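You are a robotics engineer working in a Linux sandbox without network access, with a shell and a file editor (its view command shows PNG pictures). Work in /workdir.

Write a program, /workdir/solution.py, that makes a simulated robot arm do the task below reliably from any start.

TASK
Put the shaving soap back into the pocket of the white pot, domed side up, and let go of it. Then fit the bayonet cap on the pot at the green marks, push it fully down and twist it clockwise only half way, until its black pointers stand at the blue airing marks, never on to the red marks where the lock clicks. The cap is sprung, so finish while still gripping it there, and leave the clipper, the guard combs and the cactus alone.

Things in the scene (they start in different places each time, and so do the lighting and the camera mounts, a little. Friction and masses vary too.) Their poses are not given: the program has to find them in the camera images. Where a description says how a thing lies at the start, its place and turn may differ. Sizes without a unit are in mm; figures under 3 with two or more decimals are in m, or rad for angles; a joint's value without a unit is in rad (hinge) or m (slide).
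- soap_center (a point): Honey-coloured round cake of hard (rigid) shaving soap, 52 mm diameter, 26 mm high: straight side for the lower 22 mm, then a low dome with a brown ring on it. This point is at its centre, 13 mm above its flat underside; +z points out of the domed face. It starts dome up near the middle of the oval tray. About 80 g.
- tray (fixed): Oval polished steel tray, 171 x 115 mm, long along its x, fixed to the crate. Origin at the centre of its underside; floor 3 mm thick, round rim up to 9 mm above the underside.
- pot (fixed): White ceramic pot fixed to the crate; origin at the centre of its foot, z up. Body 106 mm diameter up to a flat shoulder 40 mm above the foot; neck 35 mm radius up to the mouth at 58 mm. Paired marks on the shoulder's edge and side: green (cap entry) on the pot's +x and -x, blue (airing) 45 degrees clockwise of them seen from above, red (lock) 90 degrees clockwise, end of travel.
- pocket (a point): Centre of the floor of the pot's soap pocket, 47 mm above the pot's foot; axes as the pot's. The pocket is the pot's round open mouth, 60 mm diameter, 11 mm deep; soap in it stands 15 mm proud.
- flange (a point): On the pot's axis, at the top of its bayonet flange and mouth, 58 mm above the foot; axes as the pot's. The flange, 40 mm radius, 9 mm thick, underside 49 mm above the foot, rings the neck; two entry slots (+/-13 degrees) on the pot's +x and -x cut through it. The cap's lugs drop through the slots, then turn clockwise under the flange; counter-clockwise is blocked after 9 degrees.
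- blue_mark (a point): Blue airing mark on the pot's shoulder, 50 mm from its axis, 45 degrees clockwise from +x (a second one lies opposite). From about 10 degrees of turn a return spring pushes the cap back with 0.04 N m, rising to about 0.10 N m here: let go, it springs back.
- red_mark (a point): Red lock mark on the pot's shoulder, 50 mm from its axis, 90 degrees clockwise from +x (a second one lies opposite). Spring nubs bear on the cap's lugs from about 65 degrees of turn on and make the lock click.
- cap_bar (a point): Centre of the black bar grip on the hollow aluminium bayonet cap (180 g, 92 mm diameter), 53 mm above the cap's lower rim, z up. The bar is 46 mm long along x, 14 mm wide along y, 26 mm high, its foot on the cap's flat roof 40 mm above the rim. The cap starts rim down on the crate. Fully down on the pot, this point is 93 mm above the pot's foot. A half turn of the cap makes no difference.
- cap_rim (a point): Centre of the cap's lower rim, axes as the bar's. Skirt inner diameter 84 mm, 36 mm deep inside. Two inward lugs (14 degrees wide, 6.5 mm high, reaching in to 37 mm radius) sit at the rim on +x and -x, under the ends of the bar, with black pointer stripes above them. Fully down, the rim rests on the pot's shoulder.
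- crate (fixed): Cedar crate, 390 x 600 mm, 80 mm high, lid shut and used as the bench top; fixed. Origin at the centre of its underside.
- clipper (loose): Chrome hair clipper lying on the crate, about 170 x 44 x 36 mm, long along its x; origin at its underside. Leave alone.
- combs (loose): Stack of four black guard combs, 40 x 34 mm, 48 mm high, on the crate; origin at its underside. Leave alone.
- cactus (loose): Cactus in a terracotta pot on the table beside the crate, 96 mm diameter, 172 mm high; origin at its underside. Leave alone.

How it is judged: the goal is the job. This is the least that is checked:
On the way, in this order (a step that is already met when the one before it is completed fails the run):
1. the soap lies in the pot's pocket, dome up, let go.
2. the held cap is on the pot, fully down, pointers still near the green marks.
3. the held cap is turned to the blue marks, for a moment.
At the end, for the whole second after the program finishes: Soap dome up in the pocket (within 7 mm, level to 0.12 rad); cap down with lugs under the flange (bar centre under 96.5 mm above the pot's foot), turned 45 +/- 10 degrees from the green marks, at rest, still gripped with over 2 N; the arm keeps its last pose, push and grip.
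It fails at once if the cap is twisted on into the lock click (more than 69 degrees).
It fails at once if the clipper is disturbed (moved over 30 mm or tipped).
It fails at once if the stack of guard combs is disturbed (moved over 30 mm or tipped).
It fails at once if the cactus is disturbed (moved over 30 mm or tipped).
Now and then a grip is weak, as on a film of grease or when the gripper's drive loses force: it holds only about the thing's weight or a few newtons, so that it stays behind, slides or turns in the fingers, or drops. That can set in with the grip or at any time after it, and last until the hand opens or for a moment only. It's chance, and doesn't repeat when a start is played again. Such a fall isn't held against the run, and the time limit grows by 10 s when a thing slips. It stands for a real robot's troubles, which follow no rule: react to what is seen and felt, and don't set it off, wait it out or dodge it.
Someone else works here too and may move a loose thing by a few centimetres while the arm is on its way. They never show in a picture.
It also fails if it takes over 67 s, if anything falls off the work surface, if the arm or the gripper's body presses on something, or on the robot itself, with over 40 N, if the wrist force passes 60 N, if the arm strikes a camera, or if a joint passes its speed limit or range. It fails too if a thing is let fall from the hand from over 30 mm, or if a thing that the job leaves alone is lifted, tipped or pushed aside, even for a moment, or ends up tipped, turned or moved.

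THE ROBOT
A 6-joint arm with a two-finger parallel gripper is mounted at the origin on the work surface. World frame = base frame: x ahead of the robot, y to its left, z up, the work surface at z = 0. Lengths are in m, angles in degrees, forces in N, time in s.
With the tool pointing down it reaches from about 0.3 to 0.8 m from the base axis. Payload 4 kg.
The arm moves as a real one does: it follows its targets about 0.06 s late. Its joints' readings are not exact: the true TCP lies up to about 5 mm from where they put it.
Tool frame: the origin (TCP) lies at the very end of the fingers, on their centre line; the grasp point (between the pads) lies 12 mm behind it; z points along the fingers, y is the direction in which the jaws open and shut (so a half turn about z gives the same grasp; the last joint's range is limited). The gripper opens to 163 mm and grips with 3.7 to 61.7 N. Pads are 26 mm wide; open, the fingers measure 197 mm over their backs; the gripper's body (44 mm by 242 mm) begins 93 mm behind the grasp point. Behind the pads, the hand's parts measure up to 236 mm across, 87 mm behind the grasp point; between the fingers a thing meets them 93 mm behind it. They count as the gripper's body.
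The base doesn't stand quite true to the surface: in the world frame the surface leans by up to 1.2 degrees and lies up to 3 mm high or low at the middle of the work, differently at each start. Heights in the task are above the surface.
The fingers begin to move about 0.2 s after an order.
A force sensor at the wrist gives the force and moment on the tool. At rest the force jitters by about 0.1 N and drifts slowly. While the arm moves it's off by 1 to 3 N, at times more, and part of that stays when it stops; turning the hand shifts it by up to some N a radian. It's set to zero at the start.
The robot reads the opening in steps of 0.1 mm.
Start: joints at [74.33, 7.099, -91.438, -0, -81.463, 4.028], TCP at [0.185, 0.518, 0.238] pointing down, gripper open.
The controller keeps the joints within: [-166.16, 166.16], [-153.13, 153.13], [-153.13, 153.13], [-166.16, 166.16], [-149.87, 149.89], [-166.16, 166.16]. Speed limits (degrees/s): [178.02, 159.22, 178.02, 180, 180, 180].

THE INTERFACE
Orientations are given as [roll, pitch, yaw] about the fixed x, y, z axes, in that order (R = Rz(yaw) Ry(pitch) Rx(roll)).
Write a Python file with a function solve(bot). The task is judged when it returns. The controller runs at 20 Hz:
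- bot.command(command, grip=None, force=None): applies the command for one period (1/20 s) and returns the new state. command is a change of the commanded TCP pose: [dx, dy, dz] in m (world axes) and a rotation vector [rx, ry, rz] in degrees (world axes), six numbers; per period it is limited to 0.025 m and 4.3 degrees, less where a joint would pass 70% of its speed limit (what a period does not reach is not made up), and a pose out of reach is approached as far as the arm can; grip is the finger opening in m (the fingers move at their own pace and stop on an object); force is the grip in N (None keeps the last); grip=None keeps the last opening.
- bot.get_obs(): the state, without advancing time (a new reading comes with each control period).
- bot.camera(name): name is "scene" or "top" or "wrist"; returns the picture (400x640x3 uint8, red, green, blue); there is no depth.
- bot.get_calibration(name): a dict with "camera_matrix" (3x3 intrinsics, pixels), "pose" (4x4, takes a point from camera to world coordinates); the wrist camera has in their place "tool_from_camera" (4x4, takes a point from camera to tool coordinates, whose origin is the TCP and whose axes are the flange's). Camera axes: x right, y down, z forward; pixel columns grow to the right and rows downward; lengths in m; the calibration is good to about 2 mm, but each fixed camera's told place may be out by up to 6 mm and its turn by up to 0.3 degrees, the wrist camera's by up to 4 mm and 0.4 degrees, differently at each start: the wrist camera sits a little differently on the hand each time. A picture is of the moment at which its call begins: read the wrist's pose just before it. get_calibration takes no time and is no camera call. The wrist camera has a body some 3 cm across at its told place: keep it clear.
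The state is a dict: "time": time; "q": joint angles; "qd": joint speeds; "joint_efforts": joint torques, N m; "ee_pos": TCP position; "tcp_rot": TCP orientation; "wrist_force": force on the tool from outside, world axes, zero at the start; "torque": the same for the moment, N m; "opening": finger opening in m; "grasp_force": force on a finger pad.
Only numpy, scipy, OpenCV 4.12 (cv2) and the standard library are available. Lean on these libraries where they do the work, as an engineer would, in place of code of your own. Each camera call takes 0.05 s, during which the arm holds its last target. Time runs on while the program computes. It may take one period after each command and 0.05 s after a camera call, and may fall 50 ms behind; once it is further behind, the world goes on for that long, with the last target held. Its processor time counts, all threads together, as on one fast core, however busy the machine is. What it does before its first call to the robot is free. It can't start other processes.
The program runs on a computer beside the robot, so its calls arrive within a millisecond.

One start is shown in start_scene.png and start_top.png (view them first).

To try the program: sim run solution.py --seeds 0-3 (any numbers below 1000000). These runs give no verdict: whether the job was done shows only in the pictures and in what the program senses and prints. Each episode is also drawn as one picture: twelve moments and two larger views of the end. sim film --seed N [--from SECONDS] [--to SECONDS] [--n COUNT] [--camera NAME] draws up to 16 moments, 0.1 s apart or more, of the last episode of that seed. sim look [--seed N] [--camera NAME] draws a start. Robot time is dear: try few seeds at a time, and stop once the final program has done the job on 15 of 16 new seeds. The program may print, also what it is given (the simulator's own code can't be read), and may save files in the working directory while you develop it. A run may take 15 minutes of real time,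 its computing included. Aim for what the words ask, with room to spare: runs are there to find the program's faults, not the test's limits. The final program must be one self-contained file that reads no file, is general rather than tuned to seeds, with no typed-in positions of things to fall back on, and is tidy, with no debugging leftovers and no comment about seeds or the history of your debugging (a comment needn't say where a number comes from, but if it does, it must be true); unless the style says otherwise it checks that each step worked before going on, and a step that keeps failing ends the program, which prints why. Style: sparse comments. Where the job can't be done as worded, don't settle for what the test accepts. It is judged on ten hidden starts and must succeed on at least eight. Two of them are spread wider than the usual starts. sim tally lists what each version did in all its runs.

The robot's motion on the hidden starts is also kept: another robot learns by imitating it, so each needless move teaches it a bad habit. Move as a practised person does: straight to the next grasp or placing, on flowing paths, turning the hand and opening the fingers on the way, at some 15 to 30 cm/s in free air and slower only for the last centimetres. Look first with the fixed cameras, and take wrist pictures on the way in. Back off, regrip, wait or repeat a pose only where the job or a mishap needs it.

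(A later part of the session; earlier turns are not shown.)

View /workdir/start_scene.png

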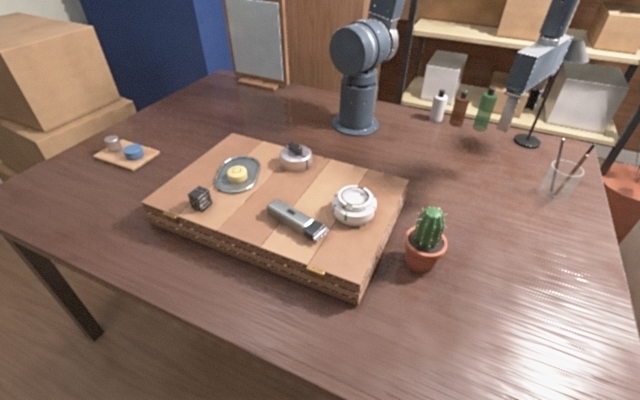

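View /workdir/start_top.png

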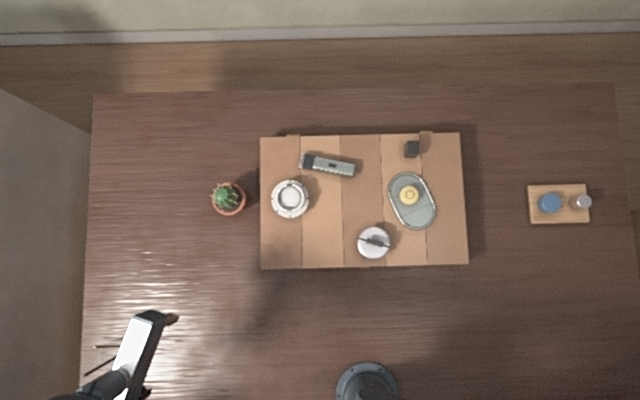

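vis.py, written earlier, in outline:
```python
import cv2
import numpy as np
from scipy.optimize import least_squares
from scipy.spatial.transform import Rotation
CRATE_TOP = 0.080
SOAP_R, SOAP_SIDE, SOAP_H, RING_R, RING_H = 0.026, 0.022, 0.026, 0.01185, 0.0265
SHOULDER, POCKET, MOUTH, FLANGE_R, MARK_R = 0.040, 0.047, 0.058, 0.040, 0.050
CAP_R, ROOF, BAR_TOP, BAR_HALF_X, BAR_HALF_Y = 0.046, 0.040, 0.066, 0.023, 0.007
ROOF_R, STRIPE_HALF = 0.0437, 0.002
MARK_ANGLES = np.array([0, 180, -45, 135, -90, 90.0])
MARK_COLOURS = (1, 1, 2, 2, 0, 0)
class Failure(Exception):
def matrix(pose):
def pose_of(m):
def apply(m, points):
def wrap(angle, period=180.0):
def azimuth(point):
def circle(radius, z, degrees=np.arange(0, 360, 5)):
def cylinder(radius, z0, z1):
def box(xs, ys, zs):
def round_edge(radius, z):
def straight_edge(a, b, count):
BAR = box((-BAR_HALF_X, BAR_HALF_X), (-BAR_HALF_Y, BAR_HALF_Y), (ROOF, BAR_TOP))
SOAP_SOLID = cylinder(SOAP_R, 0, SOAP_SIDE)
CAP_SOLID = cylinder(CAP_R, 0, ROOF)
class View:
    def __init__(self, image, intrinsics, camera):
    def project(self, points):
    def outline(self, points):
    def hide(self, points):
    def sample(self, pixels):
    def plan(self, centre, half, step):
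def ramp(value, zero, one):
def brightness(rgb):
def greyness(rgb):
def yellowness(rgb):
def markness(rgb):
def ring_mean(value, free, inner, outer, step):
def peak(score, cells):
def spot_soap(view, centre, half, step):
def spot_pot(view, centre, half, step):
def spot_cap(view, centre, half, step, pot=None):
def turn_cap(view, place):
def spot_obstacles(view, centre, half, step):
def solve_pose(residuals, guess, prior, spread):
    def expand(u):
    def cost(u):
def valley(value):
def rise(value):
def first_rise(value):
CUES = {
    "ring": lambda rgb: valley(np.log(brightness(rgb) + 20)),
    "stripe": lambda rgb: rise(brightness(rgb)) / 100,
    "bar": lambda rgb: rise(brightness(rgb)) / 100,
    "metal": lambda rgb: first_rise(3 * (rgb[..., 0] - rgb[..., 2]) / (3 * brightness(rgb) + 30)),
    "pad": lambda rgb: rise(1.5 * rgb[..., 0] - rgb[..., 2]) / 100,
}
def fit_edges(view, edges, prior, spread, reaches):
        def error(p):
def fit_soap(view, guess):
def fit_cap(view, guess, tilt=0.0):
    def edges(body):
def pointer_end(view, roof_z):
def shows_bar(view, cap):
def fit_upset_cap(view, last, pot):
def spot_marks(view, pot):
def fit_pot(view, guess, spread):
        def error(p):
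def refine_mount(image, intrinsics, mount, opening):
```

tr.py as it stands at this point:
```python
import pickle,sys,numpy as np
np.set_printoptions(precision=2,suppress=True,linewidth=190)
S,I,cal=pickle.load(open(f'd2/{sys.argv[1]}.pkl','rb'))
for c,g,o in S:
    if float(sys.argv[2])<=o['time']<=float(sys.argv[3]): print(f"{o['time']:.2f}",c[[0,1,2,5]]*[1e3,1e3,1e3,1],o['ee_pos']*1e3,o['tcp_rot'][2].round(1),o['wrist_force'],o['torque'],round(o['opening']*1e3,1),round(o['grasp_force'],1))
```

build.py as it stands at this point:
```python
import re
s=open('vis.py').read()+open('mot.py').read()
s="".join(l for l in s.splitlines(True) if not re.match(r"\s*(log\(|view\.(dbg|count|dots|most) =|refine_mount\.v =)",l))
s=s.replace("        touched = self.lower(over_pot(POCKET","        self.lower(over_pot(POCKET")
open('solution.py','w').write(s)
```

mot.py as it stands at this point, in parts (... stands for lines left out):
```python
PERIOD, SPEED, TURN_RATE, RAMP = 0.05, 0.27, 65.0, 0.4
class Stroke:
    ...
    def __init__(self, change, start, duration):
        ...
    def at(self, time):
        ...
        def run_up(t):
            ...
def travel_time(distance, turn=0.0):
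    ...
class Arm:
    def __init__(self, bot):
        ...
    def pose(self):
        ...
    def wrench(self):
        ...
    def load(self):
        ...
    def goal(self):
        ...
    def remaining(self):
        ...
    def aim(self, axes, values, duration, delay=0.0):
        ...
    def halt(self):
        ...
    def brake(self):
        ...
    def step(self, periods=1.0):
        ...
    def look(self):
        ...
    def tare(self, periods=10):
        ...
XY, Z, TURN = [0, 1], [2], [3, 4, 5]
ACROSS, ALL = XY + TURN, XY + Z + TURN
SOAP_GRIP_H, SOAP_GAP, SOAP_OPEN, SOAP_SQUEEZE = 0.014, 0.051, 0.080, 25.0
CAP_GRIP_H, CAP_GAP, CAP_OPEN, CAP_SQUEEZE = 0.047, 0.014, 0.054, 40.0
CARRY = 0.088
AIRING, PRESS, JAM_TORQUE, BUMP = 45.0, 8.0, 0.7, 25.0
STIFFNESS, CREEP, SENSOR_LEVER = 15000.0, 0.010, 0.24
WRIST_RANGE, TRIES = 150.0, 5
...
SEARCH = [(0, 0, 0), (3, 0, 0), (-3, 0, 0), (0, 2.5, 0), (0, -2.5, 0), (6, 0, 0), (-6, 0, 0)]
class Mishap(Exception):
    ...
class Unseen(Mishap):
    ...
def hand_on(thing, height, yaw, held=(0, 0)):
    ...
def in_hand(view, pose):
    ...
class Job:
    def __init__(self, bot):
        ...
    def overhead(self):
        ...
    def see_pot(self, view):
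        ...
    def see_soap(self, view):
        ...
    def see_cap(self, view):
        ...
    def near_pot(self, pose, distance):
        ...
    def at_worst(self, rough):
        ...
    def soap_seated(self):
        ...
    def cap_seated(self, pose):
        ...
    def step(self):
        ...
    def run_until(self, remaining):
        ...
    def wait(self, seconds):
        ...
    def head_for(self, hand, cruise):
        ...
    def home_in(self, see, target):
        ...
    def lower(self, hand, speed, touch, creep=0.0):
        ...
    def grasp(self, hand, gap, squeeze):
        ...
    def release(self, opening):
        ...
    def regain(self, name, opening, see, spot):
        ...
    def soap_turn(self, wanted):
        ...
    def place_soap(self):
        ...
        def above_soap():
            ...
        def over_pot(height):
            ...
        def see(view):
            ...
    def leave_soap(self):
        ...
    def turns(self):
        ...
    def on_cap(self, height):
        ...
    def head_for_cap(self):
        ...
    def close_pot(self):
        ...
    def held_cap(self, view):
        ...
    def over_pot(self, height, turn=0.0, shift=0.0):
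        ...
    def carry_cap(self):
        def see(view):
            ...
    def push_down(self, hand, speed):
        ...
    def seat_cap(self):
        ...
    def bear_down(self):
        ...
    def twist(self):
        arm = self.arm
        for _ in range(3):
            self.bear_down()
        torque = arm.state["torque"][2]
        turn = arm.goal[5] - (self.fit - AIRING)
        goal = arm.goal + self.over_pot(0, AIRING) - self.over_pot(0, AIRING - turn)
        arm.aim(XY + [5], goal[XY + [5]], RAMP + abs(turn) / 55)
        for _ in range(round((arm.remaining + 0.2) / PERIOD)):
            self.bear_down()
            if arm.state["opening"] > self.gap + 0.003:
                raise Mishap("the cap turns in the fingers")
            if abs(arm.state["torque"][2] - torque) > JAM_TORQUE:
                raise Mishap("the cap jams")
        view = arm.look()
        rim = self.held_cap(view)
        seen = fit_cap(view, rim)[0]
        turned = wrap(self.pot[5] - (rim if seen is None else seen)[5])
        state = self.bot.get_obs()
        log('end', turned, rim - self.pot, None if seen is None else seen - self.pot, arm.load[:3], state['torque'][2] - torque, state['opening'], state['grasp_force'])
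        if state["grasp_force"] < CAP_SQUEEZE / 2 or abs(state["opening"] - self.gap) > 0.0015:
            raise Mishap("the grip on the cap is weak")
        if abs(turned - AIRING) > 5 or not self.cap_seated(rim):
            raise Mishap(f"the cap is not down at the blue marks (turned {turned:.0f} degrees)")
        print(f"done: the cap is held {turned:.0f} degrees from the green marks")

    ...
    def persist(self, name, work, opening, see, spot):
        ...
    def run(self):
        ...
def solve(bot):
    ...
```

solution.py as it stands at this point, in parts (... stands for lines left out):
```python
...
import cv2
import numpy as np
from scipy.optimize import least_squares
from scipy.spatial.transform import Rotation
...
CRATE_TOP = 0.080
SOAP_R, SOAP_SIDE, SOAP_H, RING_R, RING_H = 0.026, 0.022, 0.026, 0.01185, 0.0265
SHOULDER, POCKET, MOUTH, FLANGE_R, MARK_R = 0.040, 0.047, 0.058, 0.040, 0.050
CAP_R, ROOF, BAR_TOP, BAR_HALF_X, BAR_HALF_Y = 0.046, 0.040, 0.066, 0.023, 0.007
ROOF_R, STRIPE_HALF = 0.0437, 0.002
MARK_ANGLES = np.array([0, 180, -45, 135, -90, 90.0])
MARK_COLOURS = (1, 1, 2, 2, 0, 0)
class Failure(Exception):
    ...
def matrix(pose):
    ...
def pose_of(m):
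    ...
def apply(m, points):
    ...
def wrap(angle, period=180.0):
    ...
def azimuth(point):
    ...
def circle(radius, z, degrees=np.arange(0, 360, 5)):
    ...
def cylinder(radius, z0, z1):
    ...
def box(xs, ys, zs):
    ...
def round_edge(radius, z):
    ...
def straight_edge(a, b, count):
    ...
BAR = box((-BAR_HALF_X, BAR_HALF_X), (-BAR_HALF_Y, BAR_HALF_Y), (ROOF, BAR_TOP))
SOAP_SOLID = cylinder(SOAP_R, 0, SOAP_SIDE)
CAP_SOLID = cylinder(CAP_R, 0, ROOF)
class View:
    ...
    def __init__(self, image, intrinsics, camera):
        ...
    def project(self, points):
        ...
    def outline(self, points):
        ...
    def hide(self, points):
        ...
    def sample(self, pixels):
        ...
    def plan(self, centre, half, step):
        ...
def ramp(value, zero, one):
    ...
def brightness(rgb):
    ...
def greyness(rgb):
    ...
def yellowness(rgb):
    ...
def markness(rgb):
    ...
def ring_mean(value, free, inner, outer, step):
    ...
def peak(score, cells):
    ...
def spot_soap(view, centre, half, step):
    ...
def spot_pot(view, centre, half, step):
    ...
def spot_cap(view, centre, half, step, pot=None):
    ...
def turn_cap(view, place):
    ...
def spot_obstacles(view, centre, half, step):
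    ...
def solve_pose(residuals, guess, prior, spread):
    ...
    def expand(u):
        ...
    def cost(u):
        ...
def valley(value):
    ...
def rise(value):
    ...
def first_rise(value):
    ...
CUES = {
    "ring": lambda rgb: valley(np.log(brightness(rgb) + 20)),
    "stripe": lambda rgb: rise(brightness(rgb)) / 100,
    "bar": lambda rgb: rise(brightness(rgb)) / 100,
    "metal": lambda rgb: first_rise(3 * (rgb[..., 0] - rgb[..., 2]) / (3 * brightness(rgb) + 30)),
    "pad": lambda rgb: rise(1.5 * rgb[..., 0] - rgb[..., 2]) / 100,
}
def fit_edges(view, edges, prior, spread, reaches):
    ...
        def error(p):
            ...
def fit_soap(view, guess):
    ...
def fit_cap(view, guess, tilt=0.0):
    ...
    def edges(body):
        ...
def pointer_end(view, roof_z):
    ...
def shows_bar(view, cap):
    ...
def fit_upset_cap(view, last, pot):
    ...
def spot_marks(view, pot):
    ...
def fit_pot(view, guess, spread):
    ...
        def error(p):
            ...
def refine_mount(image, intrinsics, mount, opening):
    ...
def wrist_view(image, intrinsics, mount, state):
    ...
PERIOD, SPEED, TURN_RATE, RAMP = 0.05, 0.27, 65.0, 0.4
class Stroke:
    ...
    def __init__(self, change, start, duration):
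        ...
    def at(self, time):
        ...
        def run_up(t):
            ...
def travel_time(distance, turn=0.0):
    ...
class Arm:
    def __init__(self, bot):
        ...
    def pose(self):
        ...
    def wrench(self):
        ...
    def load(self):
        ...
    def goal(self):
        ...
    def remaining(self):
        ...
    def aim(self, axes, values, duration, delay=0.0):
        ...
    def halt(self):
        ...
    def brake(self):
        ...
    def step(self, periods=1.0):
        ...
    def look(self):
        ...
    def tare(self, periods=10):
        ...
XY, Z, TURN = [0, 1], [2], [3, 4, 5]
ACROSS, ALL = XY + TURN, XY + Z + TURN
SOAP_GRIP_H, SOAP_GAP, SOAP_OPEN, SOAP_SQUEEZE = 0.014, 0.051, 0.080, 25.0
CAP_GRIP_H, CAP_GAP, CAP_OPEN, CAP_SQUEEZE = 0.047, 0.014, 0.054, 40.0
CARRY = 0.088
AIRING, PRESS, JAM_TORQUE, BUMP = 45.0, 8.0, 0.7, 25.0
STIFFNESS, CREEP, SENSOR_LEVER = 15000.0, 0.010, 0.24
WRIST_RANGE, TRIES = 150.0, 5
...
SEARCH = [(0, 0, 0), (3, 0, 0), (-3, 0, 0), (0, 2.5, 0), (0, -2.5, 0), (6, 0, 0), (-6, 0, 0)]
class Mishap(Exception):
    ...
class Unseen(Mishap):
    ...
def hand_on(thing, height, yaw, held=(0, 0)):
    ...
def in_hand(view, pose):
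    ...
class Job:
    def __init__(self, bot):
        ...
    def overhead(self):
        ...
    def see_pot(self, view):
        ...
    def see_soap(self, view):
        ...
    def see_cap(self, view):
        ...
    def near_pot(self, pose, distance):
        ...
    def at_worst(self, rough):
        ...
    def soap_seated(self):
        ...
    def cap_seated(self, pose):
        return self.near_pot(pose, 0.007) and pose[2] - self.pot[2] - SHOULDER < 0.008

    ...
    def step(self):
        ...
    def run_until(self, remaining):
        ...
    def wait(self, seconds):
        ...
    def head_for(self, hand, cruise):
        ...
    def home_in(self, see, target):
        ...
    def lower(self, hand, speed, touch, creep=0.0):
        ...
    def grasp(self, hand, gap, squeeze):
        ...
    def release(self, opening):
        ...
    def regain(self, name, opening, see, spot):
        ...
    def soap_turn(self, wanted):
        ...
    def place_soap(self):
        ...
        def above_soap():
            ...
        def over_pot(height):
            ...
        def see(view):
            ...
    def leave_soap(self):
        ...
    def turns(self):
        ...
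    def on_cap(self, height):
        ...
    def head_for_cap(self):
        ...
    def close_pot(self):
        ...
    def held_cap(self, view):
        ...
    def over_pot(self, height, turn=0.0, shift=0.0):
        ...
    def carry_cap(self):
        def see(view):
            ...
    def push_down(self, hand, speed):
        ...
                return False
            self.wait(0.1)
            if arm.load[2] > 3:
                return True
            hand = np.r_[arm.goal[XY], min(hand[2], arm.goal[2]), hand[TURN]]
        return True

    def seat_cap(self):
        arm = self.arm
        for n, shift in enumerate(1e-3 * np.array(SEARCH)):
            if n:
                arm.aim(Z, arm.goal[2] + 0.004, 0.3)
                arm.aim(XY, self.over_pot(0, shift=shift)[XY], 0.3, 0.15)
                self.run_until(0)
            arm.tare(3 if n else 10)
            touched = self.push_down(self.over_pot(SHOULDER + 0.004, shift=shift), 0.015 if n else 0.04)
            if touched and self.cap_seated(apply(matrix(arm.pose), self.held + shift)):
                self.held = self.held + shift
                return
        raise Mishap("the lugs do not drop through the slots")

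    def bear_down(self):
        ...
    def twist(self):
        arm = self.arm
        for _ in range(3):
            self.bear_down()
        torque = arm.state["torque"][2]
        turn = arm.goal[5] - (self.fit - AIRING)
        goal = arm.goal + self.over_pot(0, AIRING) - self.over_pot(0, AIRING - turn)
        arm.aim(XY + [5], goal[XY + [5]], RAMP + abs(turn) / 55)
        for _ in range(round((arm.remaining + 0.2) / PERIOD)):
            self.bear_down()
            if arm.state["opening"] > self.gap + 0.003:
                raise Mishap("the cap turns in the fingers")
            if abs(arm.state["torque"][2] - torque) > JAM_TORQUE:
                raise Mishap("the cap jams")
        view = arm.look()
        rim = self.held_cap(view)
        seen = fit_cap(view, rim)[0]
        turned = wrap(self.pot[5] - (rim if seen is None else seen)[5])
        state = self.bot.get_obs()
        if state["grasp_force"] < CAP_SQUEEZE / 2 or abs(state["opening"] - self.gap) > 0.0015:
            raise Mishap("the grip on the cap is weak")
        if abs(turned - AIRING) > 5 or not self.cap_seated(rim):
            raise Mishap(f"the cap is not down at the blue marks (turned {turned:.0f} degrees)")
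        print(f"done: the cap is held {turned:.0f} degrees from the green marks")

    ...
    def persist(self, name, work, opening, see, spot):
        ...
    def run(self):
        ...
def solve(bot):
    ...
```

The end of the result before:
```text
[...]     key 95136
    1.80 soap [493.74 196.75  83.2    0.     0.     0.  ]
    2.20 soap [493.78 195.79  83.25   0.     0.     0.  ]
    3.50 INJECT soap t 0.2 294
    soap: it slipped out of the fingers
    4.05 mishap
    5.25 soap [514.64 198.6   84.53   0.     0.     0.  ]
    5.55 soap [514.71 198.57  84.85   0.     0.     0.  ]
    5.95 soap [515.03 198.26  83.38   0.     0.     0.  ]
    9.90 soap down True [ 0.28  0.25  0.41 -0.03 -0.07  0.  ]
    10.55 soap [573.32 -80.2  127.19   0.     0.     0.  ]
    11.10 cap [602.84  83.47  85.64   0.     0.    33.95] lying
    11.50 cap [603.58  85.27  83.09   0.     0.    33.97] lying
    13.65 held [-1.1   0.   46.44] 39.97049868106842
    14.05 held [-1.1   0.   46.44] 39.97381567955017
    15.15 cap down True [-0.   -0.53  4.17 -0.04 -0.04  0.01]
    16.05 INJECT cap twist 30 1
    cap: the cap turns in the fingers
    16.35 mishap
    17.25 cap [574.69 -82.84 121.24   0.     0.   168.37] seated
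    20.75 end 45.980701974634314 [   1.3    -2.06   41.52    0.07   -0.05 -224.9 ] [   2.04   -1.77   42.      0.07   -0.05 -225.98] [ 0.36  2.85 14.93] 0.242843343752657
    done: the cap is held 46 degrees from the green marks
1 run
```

```bash
cd /workdir; cat > t3.py <<'E'
import pickle,glob,vis,sys
from vis import *
np.set_printoptions(precision=1,suppress=True,linewidth=160)
D=[];IM=[]
for f in sorted(glob.glob('d2/*.pkl')):
  S,I,cal=pickle.load(open(f,'rb'));c=cal['wrist'];K=c['camera_matrix']
  m=refine_mount(I[0][2],K,c['tool_from_camera'],I[0][1]['opening'])
  if not(.012<S[-1][2]['opening']<.016) or S[-1][2]['time']>18 or S[-1][2]['wrist_force'][2]<3: continue
  L=[(o,wrist_view(im,K,m,o),im) for n,o,im in I if n=='wrist']
  g=[i for i,x in enumerate(L) if .012<x[0]['opening']<.016]
  so=[i for i,x in enumerate(L) if .06<x[0]['opening']<.07][0]
  pot=np.r_[S[-1][2]['ee_pos'][:2],.08,0,0,0];v=L[so][1];pot,n=fit_pot(v,spot_marks(v,pot),[.01,.01,.01,0,0,10])
  soap=fit_soap(L[2][1],spot_soap(L[2][1],np.r_[L[2][0]['ee_pos'][:2],.08],.1,.002))
  gz=[o for c,_,o in S if o['opening']<.016 and o['grasp_force']>5][0]['ee_pos']
  held=S[-1][2]['ee_pos'][2]-pot[2]-.04;true=gz[2]-held
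  r=[]
  for o,v,im in L[g[0]-2:g[0]]:
    q=spot_cap(v,np.r_[gz[:2],.08],.12,.0025);a=None if q is None else fit_cap(v,q)[0]
    r.append(np.nan if a is None else a[2]-true)
  A=np.array([soap[:2]-pot[:2]]);sl=A.T@np.linalg.solve(A@A.T+(.0015/.01)**2,[soap[2]-.003-pot[2]])
  pl=pot[2]+sl@(gz[:2]-pot[:2])-true
  D.append([*r,pl]);print(f,np.array(D[-1])*1e3,round(held*1e3,1),v.count)
  if f.endswith(('75168.pkl','98208.pkl')):
    im=cv2.resize(im[110:290,260:440,::-1],None,fx=4,fy=4)
    for q,a in zip(*v.dbg[:2]): cv2.circle(im,tuple(np.round((q-[260,110]+.5)*4-.5).astype(int).tolist()),2,(0,255,0) if a else (0,0,255),-1)
    IM.append(im)
D=np.array(D)*1e3;print(np.nanmean(D,0),np.nanstd(D,0));cv2.imwrite('m.png',np.hstack(IM))
E
python3 t3.py; python3 tr.py 75168 9.9 13.3 | awk 'NR%2==0' | cut -c1-150
```

View /workdir/m.png

```text
d2/15648.pkl [-0.3 -0.5  1.4] 45.0 {'ring': 0, 'stripe': 25, 'bar': 20, 'metal': 39, 'pad': 0}
d2/2080.pkl [ 5.1 -0.5 -0.6] 45.3 {'ring': 0, 'stripe': 28, 'bar': 18, 'metal': 37, 'pad': 0}
d2/26304.pkl [5.7 1.8 1.4] 47.8 {'ring': 0, 'stripe': 27, 'bar': 23, 'metal': 47, 'pad': 0}
d2/27104.pkl [3.4 0.4 0.1] 46.0 {'ring': 0, 'stripe': 29, 'bar': 15, 'metal': 43, 'pad': 0}
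d2/27392.pkl [-2.7  0.9 -1.4] 46.3 {'ring': 0, 'stripe': 27, 'bar': 12, 'metal': 33, 'pad': 0}
d2/38432.pkl [ 0.1 -0.6 -1.6] 44.7 {'ring': 0, 'stripe': 30, 'bar': 23, 'metal': 36, 'pad': 0}
d2/39072.pkl [-0.5 -0.3 -5. ] 46.3 {'ring': 0, 'stripe': 30, 'bar': 13, 'metal': 47, 'pad': 0}
d2/48384.pkl [-0.  -2.8 -0.9] 42.6 {'ring': 0, 'stripe': 30, 'bar': 24, 'metal': 36, 'pad': 0}
d2/52256.pkl [ 4.5 -1.1 -8.4] 48.2 {'ring': 0, 'stripe': 26, 'bar': 18, 'metal': 31, 'pad': 0}
d2/53184.pkl [ 7.3 -0.6  0.2] 46.3 {'ring': 0, 'stripe': 30, 'bar': 19, 'metal': 42, 'pad': 0}
d2/54656.pkl [0.3 0.5 0.9] 45.2 {'ring': 0, 'stripe': 30, 'bar': 21, 'metal': 39, 'pad': 0}
d2/62240.pkl [-1.  -1.2 -3. ] 43.7 {'ring': 0, 'stripe': 22, 'bar': 21, 'metal': 45, 'pad': 0}
d2/6400.pkl [2.  0.1 1.8] 44.6 {'ring': 0, 'stripe': 25, 'bar': 22, 'metal': 40, 'pad': 0}
d2/67424.pkl [1.1 0.8 0.7] 46.5 {'ring': 0, 'stripe': 26, 'bar': 18, 'metal': 43, 'pad': 0}
d2/68704.pkl [ nan -5.2 -0.4] 39.9 {'ring': 0, 'stripe': 30, 'bar': 20, 'metal': 47, 'pad': 0}
d2/75168.pkl [ 6.9 11.3  7.1] 57.9 {'ring': 0, 'stripe': 22, 'bar': 20, 'metal': 40, 'pad': 0}
d2/79904.pkl [-0.6 -0.6 -4.3] 45.0 {'ring': 0, 'stripe': 22, 'bar': 18, 'metal': 51, 'pad': 0}
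d2/84032.pkl [ 2.7 -0.6 -2.9] 45.2 {'ring': 0, 'stripe': 27, 'bar': 23, 'metal': 37, 'pad': 0}
d2/85248.pkl [2.5 0.4 0.1] 46.2 {'ring': 0, 'stripe': 23, 'bar': 22, 'metal': 40, 'pad': 0}
d2/8704.pkl [ 2.5  1.4 -0.1] 46.5 {'ring': 0, 'stripe': 27, 'bar': 21, 'metal': 40, 'pad': 0}
d2/93440.pkl [1.8 0.2 0.9] 45.5 {'ring': 0, 'stripe': 22, 'bar': 18, 'metal': 52, 'pad': 0}
d2/97952.pkl [ 0.7 -1.1  1.2] 43.4 {'ring': 0, 'stripe': 26, 'bar': 24, 'metal': 43, 'pad': 0}
d2/98208.pkl [2.6 3.5 0.3] 50.4 {'ring': 0, 'stripe': 26, 'bar': 24, 'metal': 45, 'pad': 0}
[ 2.   0.3 -0.5] [2.6 2.9 2.9]
9.95 [ 0.02  0.01 -2.72  0.  ] [632.69 234.82 134.17] 81.1 [-0.48 -0.01 -0.78] [ 0.    0.01 -0.01] 53.9 0.0
10.05 [ 0.1   0.06 -0.78  0.  ] [632.33 234.66 128.34] 81.1 [ 0.28 -0.03 -0.97] [ 0.    0.01 -0.  ] 53.9 0.0
10.15 [ 0.  0. -0.  0.] [632.78 234.86 127.53] 81.1 [ 0.12  0.04 -0.06] [ 0.   -0.   -0.01] 53.9 0.0
10.25 [0. 0. 0. 0.] [632.79 234.86 127.52] 81.1 [ 0.21 -0.05 -0.13] [ 0.   -0.   -0.01] 53.9 0.0
10.35 [0. 0. 0. 0.] [632.79 234.86 127.53] 81.1 [ 0.1   0.21 -0.04] [ 0.01 -0.   -0.  ] 41.8 0.0
10.45 [0. 0. 0. 0.] [632.79 234.87 127.53] 81.1 [ 0.04  0.2  -0.05] [-0. -0. -0.] 23.1 0.0
10.55 [0. 0. 0. 0.] [633.03 234.98 127.72] 81.1 [ 0.18  0.31 -1.53] [ 0.03  0.01 -0.  ] 13.8 40.0
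10.65 [0.  0.  1.3 0. ] [633.37 235.12 128.08] 81.1 [-0.17 -0.16 -1.23] [ 0.01  0.01 -0.  ] 13.8 40.0
10.75 [0.   0.   5.78 0.  ] [633.63 235.23 130.63] 81.1 [ 0.83 -0.01 -2.49] [ 0.02 -0.03 -0.01] 13.8 40.0
10.85 [ 0.    0.   10.29  0.  ] [632.41 234.7  142.85] 81.1 [ 0.6   0.06 -3.5 ] [-0.    0.03 -0.01] 13.8 40.0
10.95 [-0.1  -0.07 11.47 -0.05] [633.34 235.11 165.98] 81.1 [ 0.6  -0.8  -2.22] [ 0.01 -0.   -0.  ] 13.8 40.0
11.05 [-1.97 -1.42  8.43 -0.87] [634.32 235.54 191.  ] 80.6 [-0.1  -0.05 -0.55] [ 0.02 -0.05  0.  ] 13.8 40.0
11.15 [-5.31 -3.82  3.45 -2.36] [631.34 234.23 208.18] 78.3 [ 1.82  0.55 -0.71] [ 0.02 -0.07  0.  ] 13.9 9.3
11.25 [-8.18 -5.89  0.23 -3.63] [620.27 227.71 215.18] 73.2 [-2.63  4.54  1.31] [ 0.07 -0.05  0.01] 13.6 40.0
11.35 [-9.   -6.48  0.   -3.99] [601.63 215.04 214.22] 65.9 [ 1.11 -0.12 -1.17] [ 0.02 -0.01 -0.01] 13.6 40.0
11.45 [-9.   -6.48  0.   -3.99] [581.79 201.07 213.62] 58.0 [-1.07  2.34 -2.43] [-0.01  0.03 -0.  ] 13.6 40.0
11.55 [-9.   -6.48  0.   -3.99] [563.91 188.01 214.44] 50.0 [-0.66  0.89 -0.92] [ 0.01  0.01 -0.01] 13.6 40.0
11.65 [-9.   -6.48  0.   -3.99] [546.29 175.1  214.74] 42.0 [-2.75 -0.67 -1.11] [ 0.    0.   -0.01] 13.6 40.0
11.75 [-9.47 -6.81  0.   -4.2 ] [528.33 162.04 214.56] 34.0 [-1.98 -0.62 -3.3 ] [ 0.01 -0.01 -0.  ] 13.6 40.0
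11.90 [-9.39 -6.82  0.11 -4.2 ] [509.61 148.34 215.7 ] 25.4 [ 2.96  1.59 -1.76] [ 0.1  -0.15 -0.  ] 13.6 40.0
12.00 [-5.28 -4.08 -0.35 -2.5 ] [493.   135.94 214.26] 17.9 [-2.51 -2.85 -0.77] [-0.05  0.07 -0.02] 13.6 40.0
12.10 [-1.75 -1.65 -1.56 -0.99] [480.64 126.95 214.17] 13.4 [-1.56 -0.68 -1.45] [-0.08  0.14 -0.01] 13.6 40.0
12.25 [ 0.26 -0.05 -2.36 -0.02] [479.63 124.16 210.4 ] 11.4 [-0.28 -0.36 -0.4 ] [-0.01  0.04  0.  ] 13.6 40.0
12.35 [-0.09 -0.02 -2.06  0.  ] [480.75 123.88 204.46] 11.3 [ 0.85  0.45 -0.92] [ 0.01 -0.03  0.  ] 13.6 40.0
12.45 [-0.13 -0.05 -1.52  0.  ] [479.3  122.85 197.39] 11.3 [ 0.29  0.16 -1.3 ] [ 0.    0.01 -0.  ] 13.6 40.0
12.55 [ 0.03 -0.04 -1.83  0.  ] [478.22 122.07 193.3 ] 11.2 [-0.68  0.58 -1.23] [ 0.01  0.02 -0.  ] 13.6 40.0
12.65 [ 0.04  0.   -2.    0.  ] [478.65 121.91 190.55] 11.2 [-0.34  0.44 -1.43] [-0.  0.  0.] 13.6 40.0
12.75 [-0.01  0.01 -2.    0.  ] [478.85 121.82 186.74] 11.2 [-0.97  0.48 -1.39] [-0. -0.  0.] 13.6 40.0
12.85 [ 0.    0.02 -2.    0.  ] [478.6  121.71 182.26] 11.2 [ 0.51  0.22 -0.94] [ 0.    0.01 -0.  ] 13.6 40.0
12.95 [ 0.03  0.03 -1.83  0.  ] [478.43 121.65 178.01] 11.2 [ 0.59  0.72 -1.66] [ 0. -0. -0.] 13.6 40.0
13.05 [ 0.04  0.03 -1.19  0.  ] [478.47 121.66 174.54] 11.2 [0.46 0.16 4.75] [-0.03 -0.01  0.01] 13.6 40.0
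13.15 [0. 0. 0. 0.] [479.   121.59 173.99] 11.2 [ 0.9   0.93 10.95] [ 0.14  0.26 -0.02] 13.6 40.0
13.25 [0.   0.   0.08 0.  ] [479.   121.59 173.99] 11.2 [ 1.13  1.02 10.8 ] [ 0.14  0.27 -0.01] 13.6 40.0
```

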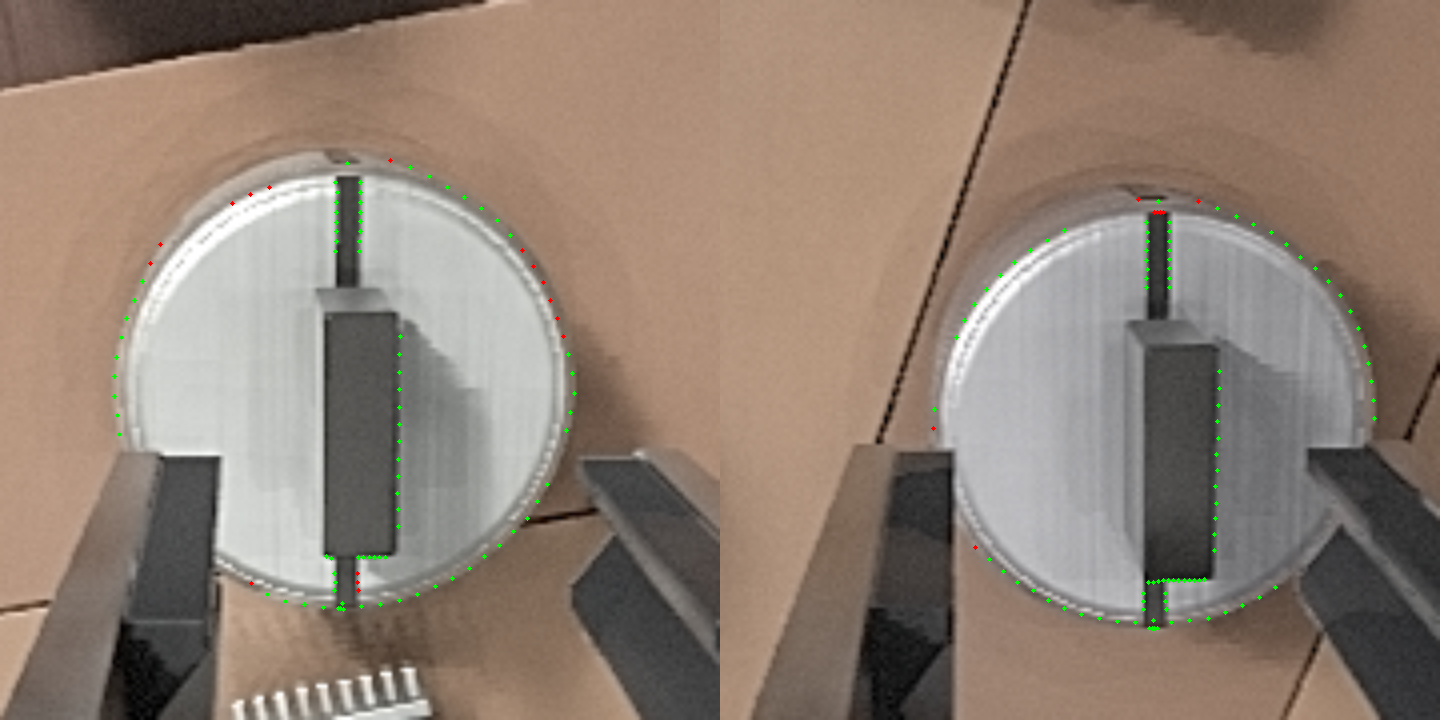

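```bash
cd /workdir; python3 - <<'E'
m=open('mot.py').read()
def R(a,b):
    global m
    assert a in m,a
    m=m.replace(a,b)
R("SHOULDER < 0.008","SHOULDER < 0.009")
R('''            if touched and self.cap_seated(apply(matrix(arm.pose), self.held + shift)):
''','''            if touched and self.held_cap_down():
''')
R('''    def seat_cap(self):''','''    def held_cap_down(self):
        """Go by the hand's height; where that leaves doubt, look how deep the cap sits in the fingers."""
        arm = self.arm
        if 0.005 < arm.pose[2] - self.over_pot(SHOULDER)[2] < 0.014:
            view = arm.look()
            pose = fit_cap(view, self.held_cap(view))[0]
            if pose is not None:
                self.held[2] = in_hand(view, pose)[2]
        return arm.pose[2] - self.over_pot(SHOULDER)[2] < 0.009

    def seat_cap(self):''')
R('''        rim = self.held_cap(view)
        seen = fit_cap(view, rim)[0]
        turned = wrap(self.pot[5] - (rim if seen is None else seen)[5])
''','''        seen = fit_cap(view, self.held_cap(view))[0]
        cap = self.held_cap(view) if seen is None else seen
        turned = wrap(self.pot[5] - cap[5])
''')
R("rim - self.pot, None","cap - self.pot, None")
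R("not self.cap_seated(rim):","not self.cap_seated(cap):")
R('''        print(f"done: the cap is held {turned:.0f} degrees from the green marks")''','''        print(f"done: the cap is held {turned:.0f} degrees from the green marks, "
              f"pressed with {arm.load[2]:.0f} N and gripped with {state['grasp_force']:.0f} N")''')
open('mot.py','w').write(m)
E
python3 build.py; python3 -m pyflakes solution.py; sim run solution.py --seeds 100-115 | grep -v printed
```

```text
seed 100: ran (17.4 s)
  peaks (forces smoothed over 0.04 s; joint_speed as a share of its limit): {'wrist_N': 10.07, 'joint_speed': 0.36}
    done: the cap is held 45 degrees from the green marks, pressed with 7 N and gripped with 40 N
seed 101: ran (16.55 s)
  peaks (forces smoothed over 0.04 s; joint_speed as a share of its limit): {'wrist_N': 11.8, 'joint_speed': 0.35}
    done: the cap is held 46 degrees from the green marks, pressed with 11 N and gripped with 40 N
seed 102: ran (16.85 s)
  peaks (forces smoothed over 0.04 s; joint_speed as a share of its limit): {'wrist_N': 13.7, 'joint_speed': 0.3}; upsets: ['cap was moved 26 mm at 1.8 s']
    done: the cap is held 46 degrees from the green marks, pressed with 15 N and gripped with 40 N
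seed 103: ran (17.25 s)
  peaks (forces smoothed over 0.04 s; joint_speed as a share of its limit): {'wrist_N': 10.59, 'joint_speed': 0.3}; upsets: ['cap was moved 18 mm at 1.8 s']
    done: the cap is held 47 degrees from the green marks, pressed with 7 N and gripped with 40 N
seed 104: ran (24.55 s)
  peaks (forces smoothed over 0.04 s; joint_speed as a share of its limit): {'wrist_N': 15.42, 'joint_speed': 0.46}
    cap: it slipped out of the fingers
    cap: the grip on the cap is weak
    done: the cap is held 45 degrees from the green marks, pressed with 11 N and gripped with 40 N
seed 105: ran (15.45 s)
  peaks (forces smoothed over 0.04 s; joint_speed as a share of its limit): {'wrist_N': 12.28, 'joint_speed': 0.34}; upsets: ['cap was moved 29 mm at 2.1 s']
    done: the cap is held 45 degrees from the green marks, pressed with 9 N and gripped with 40 N
seed 106: ran (15.9 s)
  peaks (forces smoothed over 0.04 s; joint_speed as a share of its limit): {'wrist_N': 16.64, 'joint_speed': 0.52}
    done: the cap is held 45 degrees from the green marks, pressed with 12 N and gripped with 40 N
seed 107: ran (16.65 s)
  peaks (forces smoothed over 0.04 s; joint_speed as a share of its limit): {'wrist_N': 12.92, 'joint_speed': 0.36}
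    done: the cap is held 45 degrees from the green marks, pressed with 10 N and gripped with 40 N
seed 108: ran (16.3 s)
  peaks (forces smoothed over 0.04 s; joint_speed as a share of its limit): {'wrist_N': 11.53, 'joint_speed': 0.54}; upsets: ['cap was moved 27 mm at 2.4 s']
    done: the cap is held 46 degrees from the green marks, pressed with 9 N and gripped with 40 N
seed 109: ran (16.6 s)
  peaks (forces smoothed over 0.04 s; joint_speed as a share of its limit): {'wrist_N': 7.98, 'joint_speed': 0.3}
    done: the cap is held 46 degrees from the green marks, pressed with 9 N and gripped with 40 N
seed 110: ran (15.95 s)
  peaks (forces smoothed over 0.04 s; joint_speed as a share of its limit): {'wrist_N': 12.97, 'joint_speed': 0.52}
    done: the cap is held 46 degrees from the green marks, pressed with 13 N and gripped with 40 N
seed 111: ran (16.15 s)
  peaks (forces smoothed over 0.04 s; joint_speed as a share of its limit): {'wrist_N': 10.12, 'joint_speed': 0.3}
    done: the cap is held 46 degrees from the green marks, pressed with 10 N and gripped with 40 N
seed 112: ran (15.8 s)
  peaks (forces smoothed over 0.04 s; joint_speed as a share of its limit): {'wrist_N': 20.2, 'joint_speed': 0.39}
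    done: the cap is held 45 degrees from the green marks, pressed with 12 N and gripped with 40 N
seed 113: ran (16.6 s)
  peaks (forces smoothed over 0.04 s; joint_speed as a share of its limit): {'wrist_N': 10.21, 'joint_speed': 0.3}
    done: the cap is held 46 degrees from the green marks, pressed with 11 N and gripped with 40 N
seed 114: ran (15.2 s)
  peaks (forces smoothed over 0.04 s; joint_speed as a share of its limit): {'wrist_N': 11.35, 'joint_speed': 0.41}
    done: the cap is held 45 degrees from the green marks, pressed with 9 N and gripped with 40 N
seed 115: ran (19.62 s, 0.07 s of it while the program computed)
  peaks (forces smoothed over 0.04 s; joint_speed as a share of its limit): {'wrist_N': 10.26, 'joint_speed': 0.3}
    cap: it slipped out of the fingers
    done: the cap is held 46 degrees from the green marks, pressed with 8 N and gripped with 40 N
seed 100 drawn, picture: /workdir/pics/film_91_100.png
seed 101 drawn, picture: /workdir/pics/film_91_101.png
seed 102 drawn, picture: /workdir/pics/film_91_102.png
seed 103 drawn, picture: /workdir/pics/film_91_103.png
seed 104 drawn, picture: /workdir/pics/film_91_104.png
seed 105 drawn, picture: /workdir/pics/film_91_105.png
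seed 106 drawn, picture: /workdir/pics/film_91_106.png
seed 107 drawn, picture: /workdir/pics/film_91_107.png
seed 108 drawn, picture: /workdir/pics/film_91_108.png
seed 109 drawn, picture: /workdir/pics/film_91_109.png
seed 110 drawn, picture: /workdir/pics/film_91_110.png
seed 111 drawn, picture: /workdir/pics/film_91_111.png
seed 112 drawn, picture: /workdir/pics/film_91_112.png
seed 113 drawn, picture: /workdir/pics/film_91_113.png
seed 114 drawn, picture: /workdir/pics/film_91_114.png
seed 115 drawn, picture: /workdir/pics/film_91_115.png
16 run
```

```bash
cd /workdir; python3 -c "
import cv2,numpy as np
J=[]
for s in range(100,116):
  im=cv2.imread(f'pics/film_91_{s}.png');w=cv2.resize(im[675+130:675+340,230:440],(280,280));t=cv2.resize(im[450:675,900:1200][30:170,30:230],(200,140));t0=cv2.resize(im[0:225,0:300][30:170,30:230],(200,140))
  x=np.hstack([w,np.vstack([t0,t])]);cv2.putText(x,str(s),(3,20),0,.7,(0,255,255),2);J.append(x)
cv2.imwrite('m.png',np.vstack([np.hstack(J[i:i+4]) for i in range(0,16,4)]))"; sim tally | tail -8; sed -n 1,20p solution.py; grep -n -i -E "seed|dbg|open\(|pickle" solution.py; wc -l solution.py
```

View /workdir/m.png

View /workdir/pics/film_91_104.png

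```text
version 12, devi.py: 2 runs, on seeds 23-24; peak wrist force 20 N, highest fall 28 mm, largest shift of a thing to be left alone 0 mm
version 13, devi.py: 3 runs, on seeds 25-27; peak wrist force 18 N, highest fall 31 mm, largest shift of a thing to be left alone 0 mm
version 14, devi.py: 4 runs, on seeds 7,28-30; peak wrist force 13 N, highest fall 75 mm, largest shift of a thing to be left alone 1 mm
version 15, devi.py: 1 runs, on seeds 28; peak wrist force 11 N, highest fall 53 mm, largest shift of a thing to be left alone 0 mm
version 16, devi.py: 2 runs, on seeds 28,31; peak wrist force 13 N, highest fall 53 mm, largest shift of a thing to be left alone 0 mm
version 17, dev.py: 1 runs, on seeds 32; peak wrist force 12 N, highest fall 0 mm, largest shift of a thing to be left alone 0 mm
version 18, devi.py: 4 runs, on seeds 33-36; peak wrist force 19 N, highest fall 29 mm, largest shift of a thing to be left alone 0 mm
version 19, solution.py as it stands: 16 runs, on seeds 100-115; peak wrist force 20 N, highest fall 0 mm, largest shift of a thing to be left alone 0 mm
"""Put the soap in the pot, fit the bayonet cap and hold it at the blue airing marks."""
import cv2
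import numpy as np
from scipy.optimize import least_squares
from scipy.spatial.transform import Rotation

cv2.setNumThreads(1)

# Heights are above each thing's underside. A pose is [x, y, z, roll, pitch, yaw] in m and degrees.
CRATE_TOP = 0.080
SOAP_R, SOAP_SIDE, SOAP_H, RING_R, RING_H = 0.026, 0.022, 0.026, 0.01185, 0.0265
SHOULDER, POCKET, MOUTH, FLANGE_R, MARK_R = 0.040, 0.047, 0.058, 0.040, 0.050
CAP_R, ROOF, BAR_TOP, BAR_HALF_X, BAR_HALF_Y = 0.046, 0.040, 0.066, 0.023, 0.007
ROOF_R, STRIPE_HALF = 0.0437, 0.002
MARK_ANGLES = np.array([0, 180, -45, 135, -90, 90.0])
MARK_COLOURS = (1, 1, 2, 2, 0, 0)


class Failure(Exception):
    pass
949 solution.py
```

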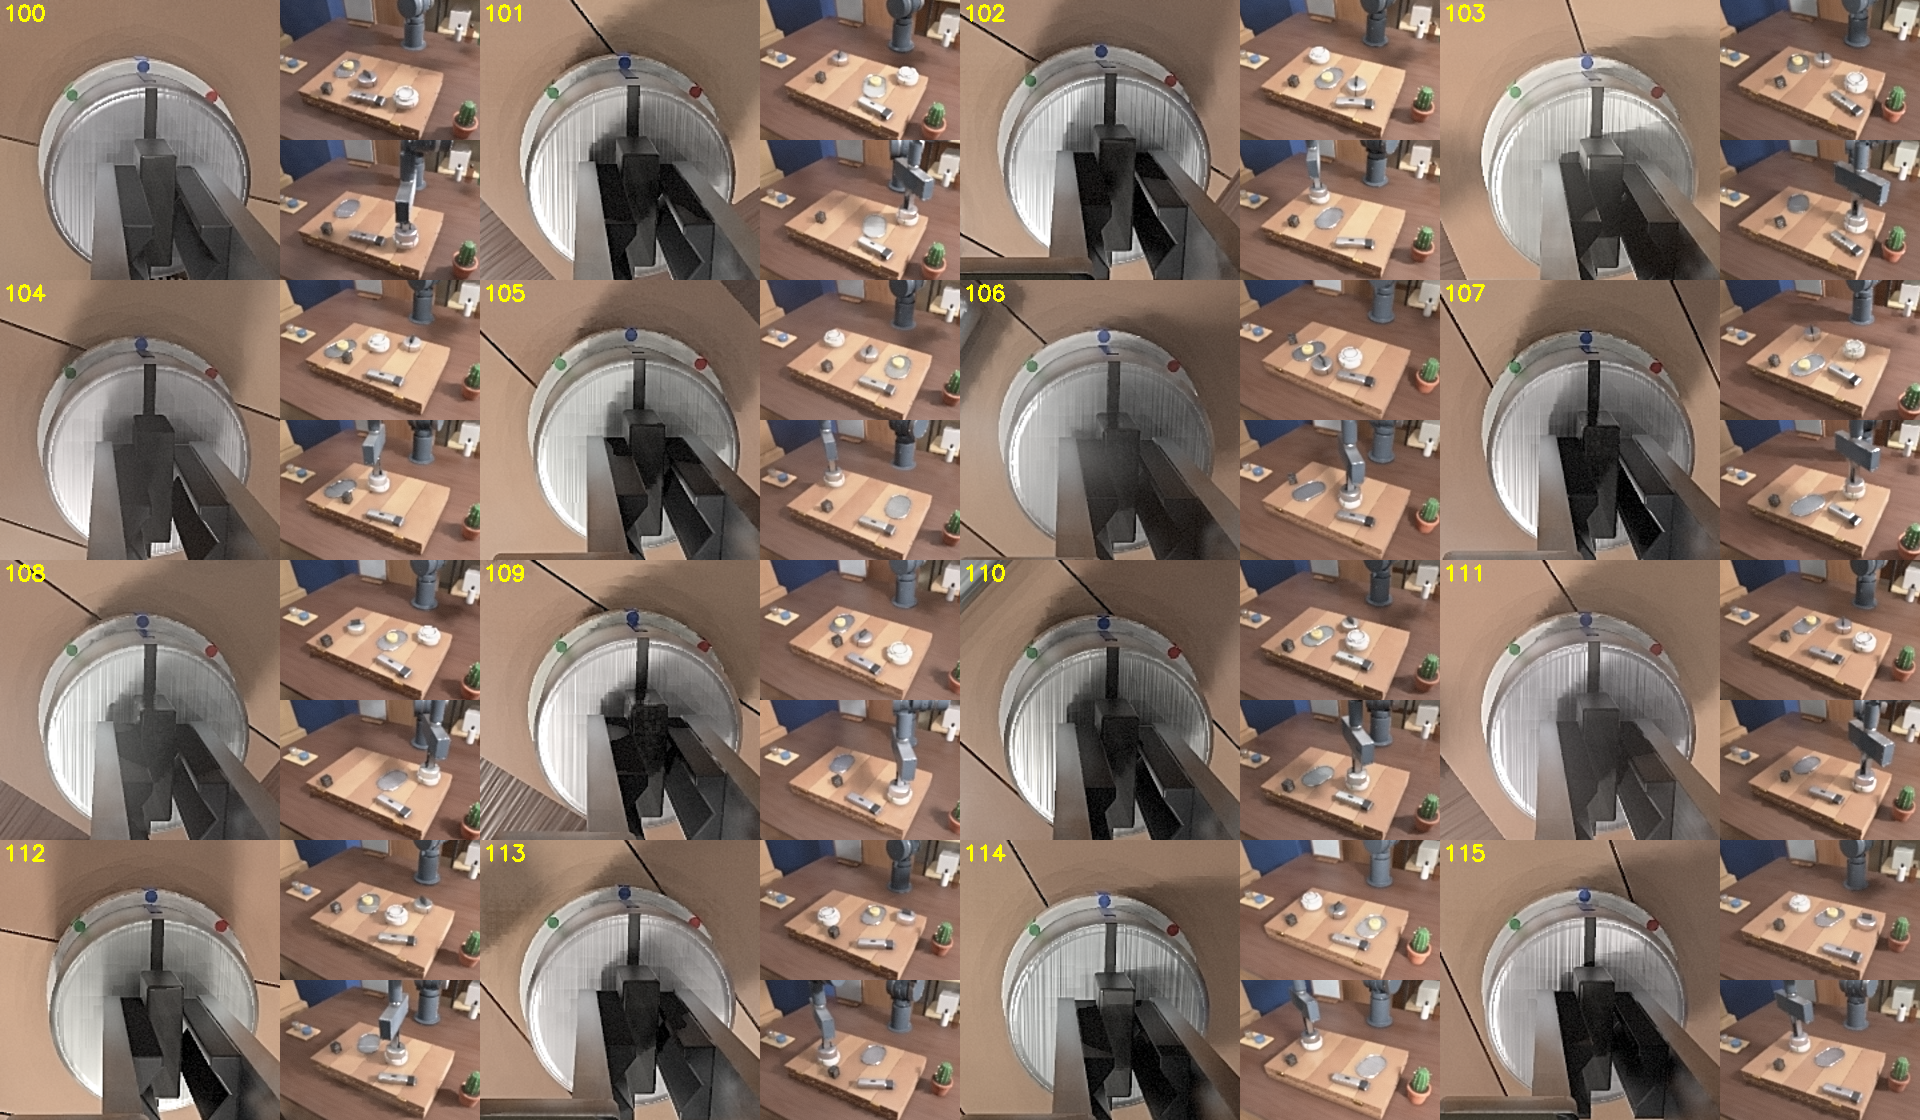

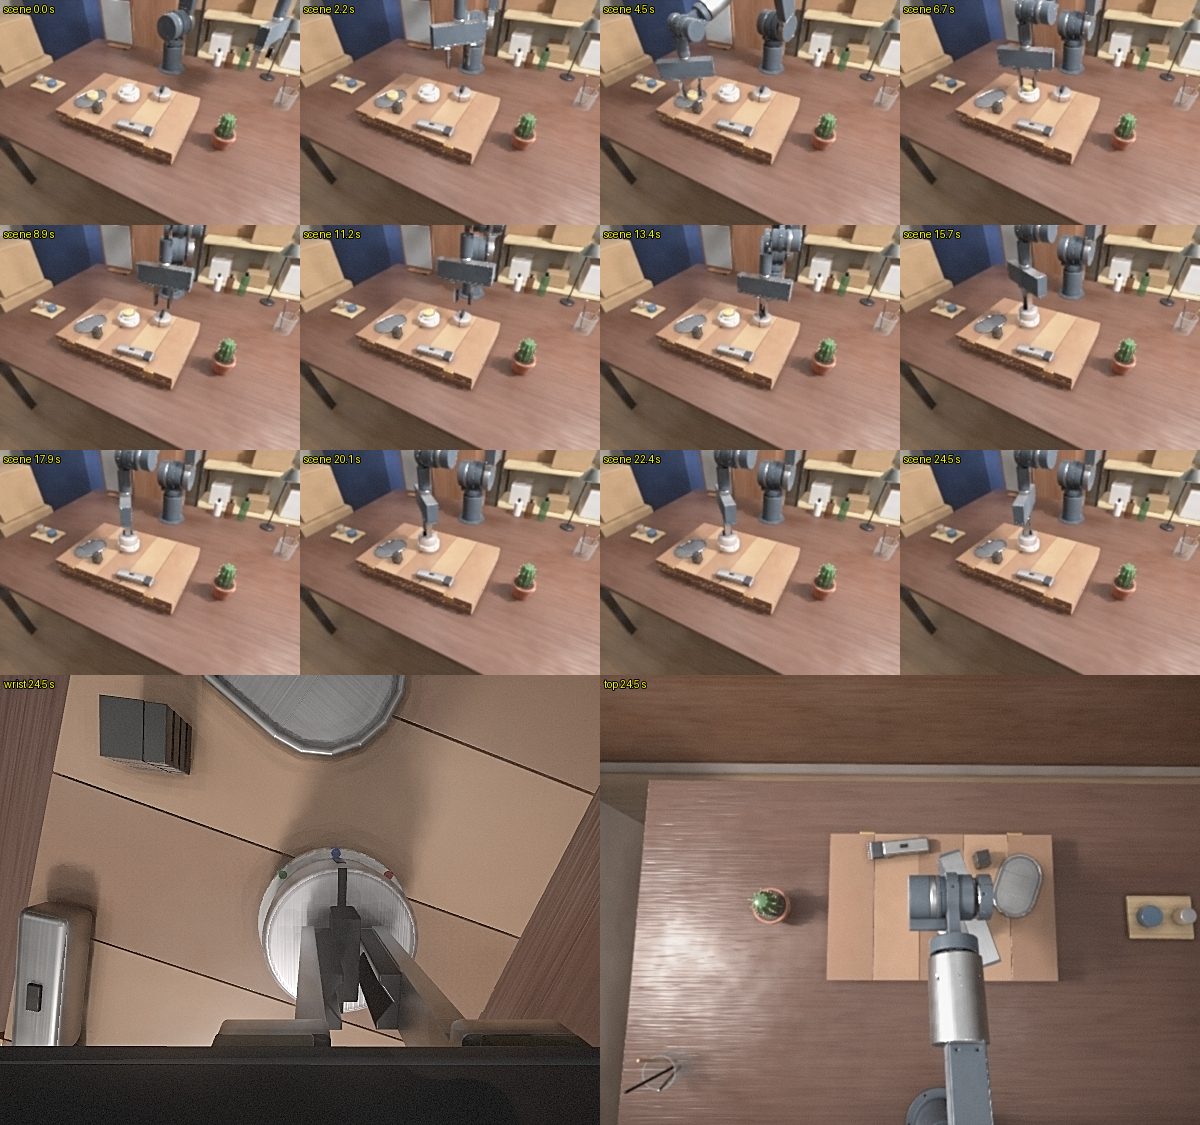

